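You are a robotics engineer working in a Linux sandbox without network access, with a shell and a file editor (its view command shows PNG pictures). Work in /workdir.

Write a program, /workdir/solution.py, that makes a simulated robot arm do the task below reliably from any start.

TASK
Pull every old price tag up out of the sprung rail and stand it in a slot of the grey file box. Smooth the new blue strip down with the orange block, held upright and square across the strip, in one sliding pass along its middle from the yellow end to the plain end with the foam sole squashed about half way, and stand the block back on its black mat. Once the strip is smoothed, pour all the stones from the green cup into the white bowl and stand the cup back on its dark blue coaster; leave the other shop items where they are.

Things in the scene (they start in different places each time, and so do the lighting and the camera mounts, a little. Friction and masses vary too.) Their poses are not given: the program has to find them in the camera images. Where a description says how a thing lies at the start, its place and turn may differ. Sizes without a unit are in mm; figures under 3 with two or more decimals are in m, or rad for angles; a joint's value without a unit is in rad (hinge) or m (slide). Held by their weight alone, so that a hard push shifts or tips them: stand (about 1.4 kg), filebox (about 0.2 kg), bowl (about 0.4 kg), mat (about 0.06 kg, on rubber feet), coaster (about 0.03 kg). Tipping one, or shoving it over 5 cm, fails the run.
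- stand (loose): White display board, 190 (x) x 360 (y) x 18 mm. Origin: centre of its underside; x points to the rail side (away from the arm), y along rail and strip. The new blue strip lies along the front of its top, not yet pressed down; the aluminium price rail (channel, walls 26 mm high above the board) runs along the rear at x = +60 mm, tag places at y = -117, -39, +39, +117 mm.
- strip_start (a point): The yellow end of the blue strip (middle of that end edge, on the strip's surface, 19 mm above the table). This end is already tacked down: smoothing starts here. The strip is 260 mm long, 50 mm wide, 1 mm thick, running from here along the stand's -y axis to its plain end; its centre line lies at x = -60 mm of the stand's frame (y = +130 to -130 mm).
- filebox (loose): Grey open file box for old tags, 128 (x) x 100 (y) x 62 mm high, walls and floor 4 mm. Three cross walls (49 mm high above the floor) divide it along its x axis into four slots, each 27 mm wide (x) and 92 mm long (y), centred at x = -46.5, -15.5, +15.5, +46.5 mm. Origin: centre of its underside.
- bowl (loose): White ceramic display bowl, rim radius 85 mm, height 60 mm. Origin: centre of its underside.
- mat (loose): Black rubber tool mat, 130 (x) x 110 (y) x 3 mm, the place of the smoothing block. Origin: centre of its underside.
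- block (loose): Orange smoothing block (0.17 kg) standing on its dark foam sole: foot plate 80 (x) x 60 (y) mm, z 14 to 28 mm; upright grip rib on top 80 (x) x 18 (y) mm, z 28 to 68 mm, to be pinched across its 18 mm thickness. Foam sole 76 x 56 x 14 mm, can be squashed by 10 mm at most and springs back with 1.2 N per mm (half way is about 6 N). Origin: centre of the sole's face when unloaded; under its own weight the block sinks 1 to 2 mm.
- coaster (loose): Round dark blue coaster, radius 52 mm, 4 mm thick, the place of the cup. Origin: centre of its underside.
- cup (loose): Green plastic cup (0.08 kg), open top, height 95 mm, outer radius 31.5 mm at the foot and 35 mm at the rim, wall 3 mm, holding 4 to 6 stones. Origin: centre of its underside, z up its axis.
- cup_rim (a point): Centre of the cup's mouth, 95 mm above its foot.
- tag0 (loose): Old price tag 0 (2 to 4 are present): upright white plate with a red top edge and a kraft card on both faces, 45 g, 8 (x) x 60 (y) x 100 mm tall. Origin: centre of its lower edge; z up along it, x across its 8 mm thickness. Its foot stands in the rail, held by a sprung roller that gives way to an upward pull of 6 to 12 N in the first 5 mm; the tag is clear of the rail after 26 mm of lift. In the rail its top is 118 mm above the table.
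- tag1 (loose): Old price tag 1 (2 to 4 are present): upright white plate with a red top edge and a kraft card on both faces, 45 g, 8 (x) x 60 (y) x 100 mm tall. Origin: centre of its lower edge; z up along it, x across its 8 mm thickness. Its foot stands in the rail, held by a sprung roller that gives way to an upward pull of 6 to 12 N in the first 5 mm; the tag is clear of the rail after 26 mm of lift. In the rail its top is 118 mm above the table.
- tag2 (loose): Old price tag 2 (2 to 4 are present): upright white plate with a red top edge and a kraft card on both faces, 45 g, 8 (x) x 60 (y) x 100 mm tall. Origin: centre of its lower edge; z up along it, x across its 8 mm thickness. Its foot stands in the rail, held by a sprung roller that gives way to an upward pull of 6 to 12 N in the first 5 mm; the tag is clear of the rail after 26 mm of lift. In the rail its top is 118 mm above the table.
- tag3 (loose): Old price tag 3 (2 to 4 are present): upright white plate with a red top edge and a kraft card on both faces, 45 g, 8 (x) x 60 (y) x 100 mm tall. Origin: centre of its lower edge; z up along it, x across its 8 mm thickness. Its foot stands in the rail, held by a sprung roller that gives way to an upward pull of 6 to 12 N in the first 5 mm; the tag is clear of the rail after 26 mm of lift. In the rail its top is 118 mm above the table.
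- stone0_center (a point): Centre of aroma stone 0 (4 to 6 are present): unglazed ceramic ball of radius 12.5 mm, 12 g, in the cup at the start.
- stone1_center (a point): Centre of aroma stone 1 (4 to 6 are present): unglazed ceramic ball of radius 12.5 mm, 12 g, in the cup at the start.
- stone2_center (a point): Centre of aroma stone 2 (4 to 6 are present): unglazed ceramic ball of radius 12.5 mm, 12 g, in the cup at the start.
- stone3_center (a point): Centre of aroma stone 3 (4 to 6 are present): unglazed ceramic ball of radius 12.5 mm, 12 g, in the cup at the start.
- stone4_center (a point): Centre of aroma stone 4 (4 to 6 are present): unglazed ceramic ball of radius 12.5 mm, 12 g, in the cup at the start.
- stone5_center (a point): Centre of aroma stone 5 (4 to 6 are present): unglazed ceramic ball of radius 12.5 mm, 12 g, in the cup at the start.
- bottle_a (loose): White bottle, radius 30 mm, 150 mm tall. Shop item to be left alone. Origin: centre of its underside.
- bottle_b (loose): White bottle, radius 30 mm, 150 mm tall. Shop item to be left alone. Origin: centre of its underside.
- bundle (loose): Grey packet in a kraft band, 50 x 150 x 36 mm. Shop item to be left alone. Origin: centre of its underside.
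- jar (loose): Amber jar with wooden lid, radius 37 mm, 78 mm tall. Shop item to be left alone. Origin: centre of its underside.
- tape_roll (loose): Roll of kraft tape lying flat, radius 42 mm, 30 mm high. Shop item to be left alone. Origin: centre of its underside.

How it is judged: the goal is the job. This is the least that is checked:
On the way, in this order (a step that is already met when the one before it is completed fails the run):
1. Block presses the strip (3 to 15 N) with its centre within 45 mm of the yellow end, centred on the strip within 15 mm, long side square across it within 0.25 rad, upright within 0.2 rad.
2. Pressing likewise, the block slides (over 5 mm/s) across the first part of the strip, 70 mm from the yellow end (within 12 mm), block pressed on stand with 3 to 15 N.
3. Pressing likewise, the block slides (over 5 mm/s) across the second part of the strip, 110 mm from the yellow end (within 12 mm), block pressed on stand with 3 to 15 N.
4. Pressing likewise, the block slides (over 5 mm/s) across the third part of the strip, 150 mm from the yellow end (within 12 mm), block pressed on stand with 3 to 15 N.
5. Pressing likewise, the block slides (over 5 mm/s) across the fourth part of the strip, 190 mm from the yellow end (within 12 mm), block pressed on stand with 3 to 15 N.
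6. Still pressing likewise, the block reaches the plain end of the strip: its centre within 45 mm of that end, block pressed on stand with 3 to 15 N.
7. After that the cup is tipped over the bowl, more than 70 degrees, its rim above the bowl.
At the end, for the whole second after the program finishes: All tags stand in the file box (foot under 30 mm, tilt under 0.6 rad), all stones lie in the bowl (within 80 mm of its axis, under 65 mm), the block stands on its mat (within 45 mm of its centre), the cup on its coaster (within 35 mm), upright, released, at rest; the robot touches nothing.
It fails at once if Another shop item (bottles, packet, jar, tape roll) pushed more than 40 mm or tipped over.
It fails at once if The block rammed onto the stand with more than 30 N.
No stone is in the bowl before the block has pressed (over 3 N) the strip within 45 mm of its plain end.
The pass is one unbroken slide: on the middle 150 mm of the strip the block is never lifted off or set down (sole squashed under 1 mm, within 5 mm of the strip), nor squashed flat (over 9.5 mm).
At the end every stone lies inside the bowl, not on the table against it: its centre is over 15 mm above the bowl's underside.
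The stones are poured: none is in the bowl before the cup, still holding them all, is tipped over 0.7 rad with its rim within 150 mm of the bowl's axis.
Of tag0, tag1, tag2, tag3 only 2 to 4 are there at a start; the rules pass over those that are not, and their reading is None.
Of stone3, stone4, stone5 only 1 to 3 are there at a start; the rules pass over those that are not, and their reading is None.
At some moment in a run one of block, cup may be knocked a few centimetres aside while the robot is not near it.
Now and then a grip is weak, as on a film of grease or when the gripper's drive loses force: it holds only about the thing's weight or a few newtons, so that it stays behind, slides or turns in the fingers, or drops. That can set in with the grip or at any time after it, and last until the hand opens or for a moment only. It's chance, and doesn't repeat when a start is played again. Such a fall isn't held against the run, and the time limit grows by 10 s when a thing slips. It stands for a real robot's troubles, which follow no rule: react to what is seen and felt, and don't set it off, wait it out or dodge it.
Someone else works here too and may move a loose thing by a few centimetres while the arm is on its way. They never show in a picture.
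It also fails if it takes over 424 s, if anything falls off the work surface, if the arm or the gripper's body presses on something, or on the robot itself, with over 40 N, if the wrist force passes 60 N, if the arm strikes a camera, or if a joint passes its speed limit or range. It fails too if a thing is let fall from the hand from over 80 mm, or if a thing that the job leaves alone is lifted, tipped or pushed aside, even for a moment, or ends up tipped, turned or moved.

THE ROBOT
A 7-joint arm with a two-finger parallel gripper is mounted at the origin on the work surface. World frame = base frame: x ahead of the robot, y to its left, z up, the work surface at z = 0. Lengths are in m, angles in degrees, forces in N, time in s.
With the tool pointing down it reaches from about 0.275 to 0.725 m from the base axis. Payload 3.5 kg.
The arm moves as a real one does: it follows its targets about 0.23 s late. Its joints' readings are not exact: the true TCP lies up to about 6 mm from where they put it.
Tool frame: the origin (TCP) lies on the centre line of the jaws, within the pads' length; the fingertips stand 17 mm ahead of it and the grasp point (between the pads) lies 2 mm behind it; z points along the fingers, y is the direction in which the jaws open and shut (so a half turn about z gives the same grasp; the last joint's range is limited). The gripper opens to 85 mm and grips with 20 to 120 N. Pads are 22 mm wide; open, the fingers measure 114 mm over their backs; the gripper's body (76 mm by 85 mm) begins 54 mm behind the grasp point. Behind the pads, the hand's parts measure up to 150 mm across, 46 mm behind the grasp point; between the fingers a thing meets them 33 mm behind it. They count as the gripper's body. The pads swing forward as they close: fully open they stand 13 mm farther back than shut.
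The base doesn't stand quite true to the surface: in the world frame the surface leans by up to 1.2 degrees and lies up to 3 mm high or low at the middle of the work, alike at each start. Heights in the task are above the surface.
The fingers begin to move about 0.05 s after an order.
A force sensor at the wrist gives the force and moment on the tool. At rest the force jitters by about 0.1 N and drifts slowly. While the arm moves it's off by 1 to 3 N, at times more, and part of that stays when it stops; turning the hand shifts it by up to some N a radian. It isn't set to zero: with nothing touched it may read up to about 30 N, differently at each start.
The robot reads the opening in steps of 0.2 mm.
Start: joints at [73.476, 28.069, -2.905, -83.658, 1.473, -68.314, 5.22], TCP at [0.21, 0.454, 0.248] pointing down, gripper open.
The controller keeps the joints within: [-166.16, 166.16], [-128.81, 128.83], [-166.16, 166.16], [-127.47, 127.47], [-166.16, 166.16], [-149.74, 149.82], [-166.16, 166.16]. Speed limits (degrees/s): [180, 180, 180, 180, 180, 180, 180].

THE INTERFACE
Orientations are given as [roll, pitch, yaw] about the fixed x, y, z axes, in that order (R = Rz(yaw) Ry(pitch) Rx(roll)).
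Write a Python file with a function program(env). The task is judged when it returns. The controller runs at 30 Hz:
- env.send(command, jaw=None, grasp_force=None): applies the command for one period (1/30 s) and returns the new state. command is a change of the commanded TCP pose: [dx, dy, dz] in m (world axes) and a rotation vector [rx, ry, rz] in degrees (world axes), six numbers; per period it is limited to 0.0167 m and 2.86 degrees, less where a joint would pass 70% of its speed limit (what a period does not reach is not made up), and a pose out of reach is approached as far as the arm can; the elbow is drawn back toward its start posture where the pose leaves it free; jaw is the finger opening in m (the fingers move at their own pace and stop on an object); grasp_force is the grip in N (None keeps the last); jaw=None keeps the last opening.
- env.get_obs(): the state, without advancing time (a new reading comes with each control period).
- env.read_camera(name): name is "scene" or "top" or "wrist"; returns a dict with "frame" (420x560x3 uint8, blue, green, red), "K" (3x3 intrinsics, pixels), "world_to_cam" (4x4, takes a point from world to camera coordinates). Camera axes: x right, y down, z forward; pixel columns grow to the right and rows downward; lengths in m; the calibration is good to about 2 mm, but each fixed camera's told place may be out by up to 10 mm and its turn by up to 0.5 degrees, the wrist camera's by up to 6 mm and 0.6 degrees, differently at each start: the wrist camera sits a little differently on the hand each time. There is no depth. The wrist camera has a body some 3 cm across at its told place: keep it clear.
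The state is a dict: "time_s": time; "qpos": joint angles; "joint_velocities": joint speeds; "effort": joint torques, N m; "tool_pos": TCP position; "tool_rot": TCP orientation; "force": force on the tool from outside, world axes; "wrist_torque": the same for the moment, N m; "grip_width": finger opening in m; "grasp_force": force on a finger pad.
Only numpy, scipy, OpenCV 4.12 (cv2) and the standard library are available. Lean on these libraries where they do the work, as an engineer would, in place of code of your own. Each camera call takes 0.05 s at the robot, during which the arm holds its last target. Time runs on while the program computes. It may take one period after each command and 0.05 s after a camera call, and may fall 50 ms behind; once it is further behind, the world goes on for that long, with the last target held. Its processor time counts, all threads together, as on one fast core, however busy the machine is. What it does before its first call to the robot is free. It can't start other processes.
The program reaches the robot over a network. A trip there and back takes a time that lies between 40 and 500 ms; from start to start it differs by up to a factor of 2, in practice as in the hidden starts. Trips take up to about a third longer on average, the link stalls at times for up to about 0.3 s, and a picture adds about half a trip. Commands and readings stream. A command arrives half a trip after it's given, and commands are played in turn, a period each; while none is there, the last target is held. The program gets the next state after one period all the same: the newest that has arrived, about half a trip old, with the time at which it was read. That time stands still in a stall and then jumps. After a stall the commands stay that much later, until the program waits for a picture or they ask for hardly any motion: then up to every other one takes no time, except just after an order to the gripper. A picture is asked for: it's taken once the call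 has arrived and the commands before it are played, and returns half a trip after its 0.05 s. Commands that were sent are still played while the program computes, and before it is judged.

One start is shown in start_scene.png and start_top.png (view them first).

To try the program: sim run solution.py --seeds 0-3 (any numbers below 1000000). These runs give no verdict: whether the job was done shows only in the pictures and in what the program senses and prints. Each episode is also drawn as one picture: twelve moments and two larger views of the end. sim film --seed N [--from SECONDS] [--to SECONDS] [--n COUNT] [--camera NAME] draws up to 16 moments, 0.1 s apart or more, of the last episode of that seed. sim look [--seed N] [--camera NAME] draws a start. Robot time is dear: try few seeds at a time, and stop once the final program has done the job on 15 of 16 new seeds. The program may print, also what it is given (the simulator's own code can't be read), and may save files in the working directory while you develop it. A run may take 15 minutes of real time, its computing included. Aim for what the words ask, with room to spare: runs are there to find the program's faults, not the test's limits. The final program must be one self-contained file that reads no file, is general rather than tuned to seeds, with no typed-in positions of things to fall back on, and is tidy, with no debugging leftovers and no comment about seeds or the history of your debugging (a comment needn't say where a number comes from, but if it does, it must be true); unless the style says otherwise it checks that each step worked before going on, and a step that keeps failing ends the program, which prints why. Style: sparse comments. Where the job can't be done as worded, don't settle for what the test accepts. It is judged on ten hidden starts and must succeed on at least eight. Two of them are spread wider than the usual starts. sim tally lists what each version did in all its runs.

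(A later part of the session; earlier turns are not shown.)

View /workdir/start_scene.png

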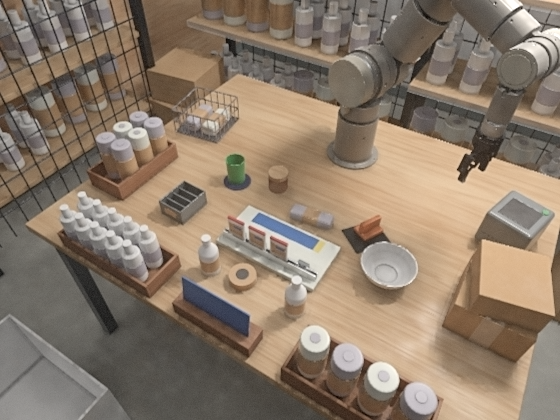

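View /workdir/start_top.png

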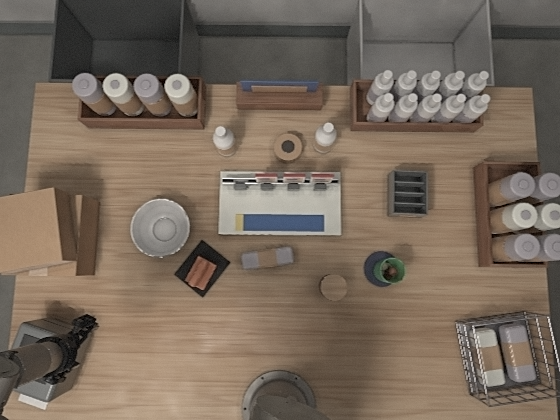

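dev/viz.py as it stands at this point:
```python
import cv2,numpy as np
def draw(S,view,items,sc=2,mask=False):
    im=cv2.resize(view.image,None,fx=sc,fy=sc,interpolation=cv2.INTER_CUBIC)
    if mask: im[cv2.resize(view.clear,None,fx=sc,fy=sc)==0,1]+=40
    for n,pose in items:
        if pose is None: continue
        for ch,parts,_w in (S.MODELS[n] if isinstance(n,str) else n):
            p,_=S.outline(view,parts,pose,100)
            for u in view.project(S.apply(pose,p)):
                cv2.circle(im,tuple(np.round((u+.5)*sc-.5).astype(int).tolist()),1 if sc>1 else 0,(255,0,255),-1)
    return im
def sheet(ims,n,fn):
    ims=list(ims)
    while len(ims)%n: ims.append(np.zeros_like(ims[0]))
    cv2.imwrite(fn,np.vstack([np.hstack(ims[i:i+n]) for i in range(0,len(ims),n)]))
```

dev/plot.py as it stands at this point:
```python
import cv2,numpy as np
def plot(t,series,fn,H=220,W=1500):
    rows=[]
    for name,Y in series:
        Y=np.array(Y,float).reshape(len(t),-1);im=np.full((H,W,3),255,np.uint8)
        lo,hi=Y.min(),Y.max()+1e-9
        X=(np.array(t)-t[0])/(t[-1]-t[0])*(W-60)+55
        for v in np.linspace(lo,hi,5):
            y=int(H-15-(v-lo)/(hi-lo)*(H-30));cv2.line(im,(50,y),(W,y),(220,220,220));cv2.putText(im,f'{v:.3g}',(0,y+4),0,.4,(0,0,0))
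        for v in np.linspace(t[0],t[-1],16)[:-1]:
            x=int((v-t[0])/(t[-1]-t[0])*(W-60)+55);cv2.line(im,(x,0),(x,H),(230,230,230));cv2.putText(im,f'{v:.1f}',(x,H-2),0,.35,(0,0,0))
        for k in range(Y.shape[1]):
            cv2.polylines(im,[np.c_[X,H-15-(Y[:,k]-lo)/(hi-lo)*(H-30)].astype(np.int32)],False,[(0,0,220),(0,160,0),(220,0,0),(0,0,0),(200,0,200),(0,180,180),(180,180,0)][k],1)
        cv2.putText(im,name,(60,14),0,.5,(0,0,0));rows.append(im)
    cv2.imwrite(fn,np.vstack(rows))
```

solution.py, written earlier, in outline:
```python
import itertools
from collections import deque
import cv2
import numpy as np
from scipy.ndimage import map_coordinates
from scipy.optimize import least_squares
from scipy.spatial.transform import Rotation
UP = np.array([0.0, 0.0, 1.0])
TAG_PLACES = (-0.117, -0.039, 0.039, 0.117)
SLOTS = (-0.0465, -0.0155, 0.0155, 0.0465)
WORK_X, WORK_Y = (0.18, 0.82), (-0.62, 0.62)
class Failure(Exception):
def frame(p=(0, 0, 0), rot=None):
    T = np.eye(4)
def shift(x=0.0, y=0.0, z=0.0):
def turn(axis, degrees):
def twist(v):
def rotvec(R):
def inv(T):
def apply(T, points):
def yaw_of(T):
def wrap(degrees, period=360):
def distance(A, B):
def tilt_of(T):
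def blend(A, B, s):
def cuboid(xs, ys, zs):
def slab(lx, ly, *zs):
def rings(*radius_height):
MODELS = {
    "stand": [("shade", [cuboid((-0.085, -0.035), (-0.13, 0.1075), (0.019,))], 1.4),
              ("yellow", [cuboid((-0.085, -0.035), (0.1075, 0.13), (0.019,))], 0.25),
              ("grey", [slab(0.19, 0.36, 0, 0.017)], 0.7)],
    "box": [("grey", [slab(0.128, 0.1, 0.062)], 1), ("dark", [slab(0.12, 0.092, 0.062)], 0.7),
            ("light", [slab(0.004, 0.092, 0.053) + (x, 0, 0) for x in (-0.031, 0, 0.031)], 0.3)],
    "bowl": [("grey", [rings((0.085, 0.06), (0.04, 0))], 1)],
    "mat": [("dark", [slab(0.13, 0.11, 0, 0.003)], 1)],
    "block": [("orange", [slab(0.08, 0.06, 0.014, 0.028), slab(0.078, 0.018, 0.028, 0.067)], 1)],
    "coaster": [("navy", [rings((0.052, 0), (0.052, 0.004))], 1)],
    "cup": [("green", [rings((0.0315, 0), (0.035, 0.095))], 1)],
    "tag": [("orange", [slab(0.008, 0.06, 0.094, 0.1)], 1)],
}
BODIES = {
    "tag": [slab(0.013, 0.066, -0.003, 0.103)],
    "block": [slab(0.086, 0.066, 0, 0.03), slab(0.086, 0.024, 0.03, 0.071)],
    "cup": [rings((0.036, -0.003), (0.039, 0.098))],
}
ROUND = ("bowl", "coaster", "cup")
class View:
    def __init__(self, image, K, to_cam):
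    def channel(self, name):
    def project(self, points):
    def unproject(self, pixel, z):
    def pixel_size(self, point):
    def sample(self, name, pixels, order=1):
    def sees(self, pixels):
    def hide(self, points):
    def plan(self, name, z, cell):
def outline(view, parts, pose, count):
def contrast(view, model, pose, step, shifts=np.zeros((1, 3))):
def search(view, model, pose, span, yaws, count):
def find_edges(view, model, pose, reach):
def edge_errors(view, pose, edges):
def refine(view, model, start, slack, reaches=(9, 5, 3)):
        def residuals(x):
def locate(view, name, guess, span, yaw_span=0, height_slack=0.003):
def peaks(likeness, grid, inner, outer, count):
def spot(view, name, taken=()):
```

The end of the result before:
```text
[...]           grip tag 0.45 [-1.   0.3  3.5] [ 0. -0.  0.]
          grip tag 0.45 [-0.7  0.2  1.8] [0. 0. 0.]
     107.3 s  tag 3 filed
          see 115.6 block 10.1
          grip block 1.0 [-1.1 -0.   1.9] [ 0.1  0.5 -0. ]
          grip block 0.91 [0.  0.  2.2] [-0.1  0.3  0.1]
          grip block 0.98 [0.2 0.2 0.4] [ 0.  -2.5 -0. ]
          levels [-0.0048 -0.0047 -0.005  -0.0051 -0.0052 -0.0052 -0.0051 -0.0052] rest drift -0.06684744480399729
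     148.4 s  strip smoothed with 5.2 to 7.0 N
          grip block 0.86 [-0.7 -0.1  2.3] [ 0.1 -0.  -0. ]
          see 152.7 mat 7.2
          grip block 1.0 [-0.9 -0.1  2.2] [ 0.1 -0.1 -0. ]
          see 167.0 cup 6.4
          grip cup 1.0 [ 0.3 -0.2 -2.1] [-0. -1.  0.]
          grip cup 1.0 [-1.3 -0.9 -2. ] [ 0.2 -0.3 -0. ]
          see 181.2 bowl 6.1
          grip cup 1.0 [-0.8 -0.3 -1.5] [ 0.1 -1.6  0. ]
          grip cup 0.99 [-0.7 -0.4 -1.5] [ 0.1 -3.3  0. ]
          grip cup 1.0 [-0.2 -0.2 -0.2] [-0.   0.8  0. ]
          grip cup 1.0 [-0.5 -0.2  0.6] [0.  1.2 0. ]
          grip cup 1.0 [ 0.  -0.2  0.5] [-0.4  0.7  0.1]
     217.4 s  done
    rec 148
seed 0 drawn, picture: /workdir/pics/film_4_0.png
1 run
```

View /workdir/pics/film_4_0.png

```bash
cd /workdir; cat > dev/show.py <<'E'
import sys,pickle;sys.path.insert(0,'.')
import solution as S
from solution import *
from viz import *
from plot import plot
R=pickle.load(open(f'dev/rec/{sys.argv[1]}.pkl','rb'));t0,t1=map(float,sys.argv[2:4]);st=int(sys.argv[4]) if len(sys.argv)>4 else 1
ims=[]
for i,to_cam,tool,clear,held,ih,at,table in R['views']:
    n,c,o=R['pics'][i]
    if not t0<=o['time_s']<=t1: continue
    v=View(c['frame'],c['K'],to_cam);it=[(f[1],f[2]) for f in R['fits'] if f[0]==i]
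    if held: it.append((held,tool@ih))
    im=draw(S,v,it,1);cv2.putText(im,'%.1f w%.1f'%(o['time_s'],o['grip_width']*1000),(5,18),0,.6,(0,255,255),2);ims.append(im)
if ims: sheet(ims[::st][:16],4 if len(ims[::st])>6 else 3,'m.png')
L=[o for o in R['log'] if t0<=o['time_s']<=t1];g=lambda k:np.array([o[k] for o in L])
plot(g('time_s'),[('F',g('force')-g('force')[0]),('z',g('tool_pos')[:,2]),('w',g('grip_width')),('gf',g('grasp_force')),('q',g('qpos'))],'m2.png',H=170)
E
python3 dev/show.py 148 22 108
```

View /workdir/m.png

View /workdir/m2.png

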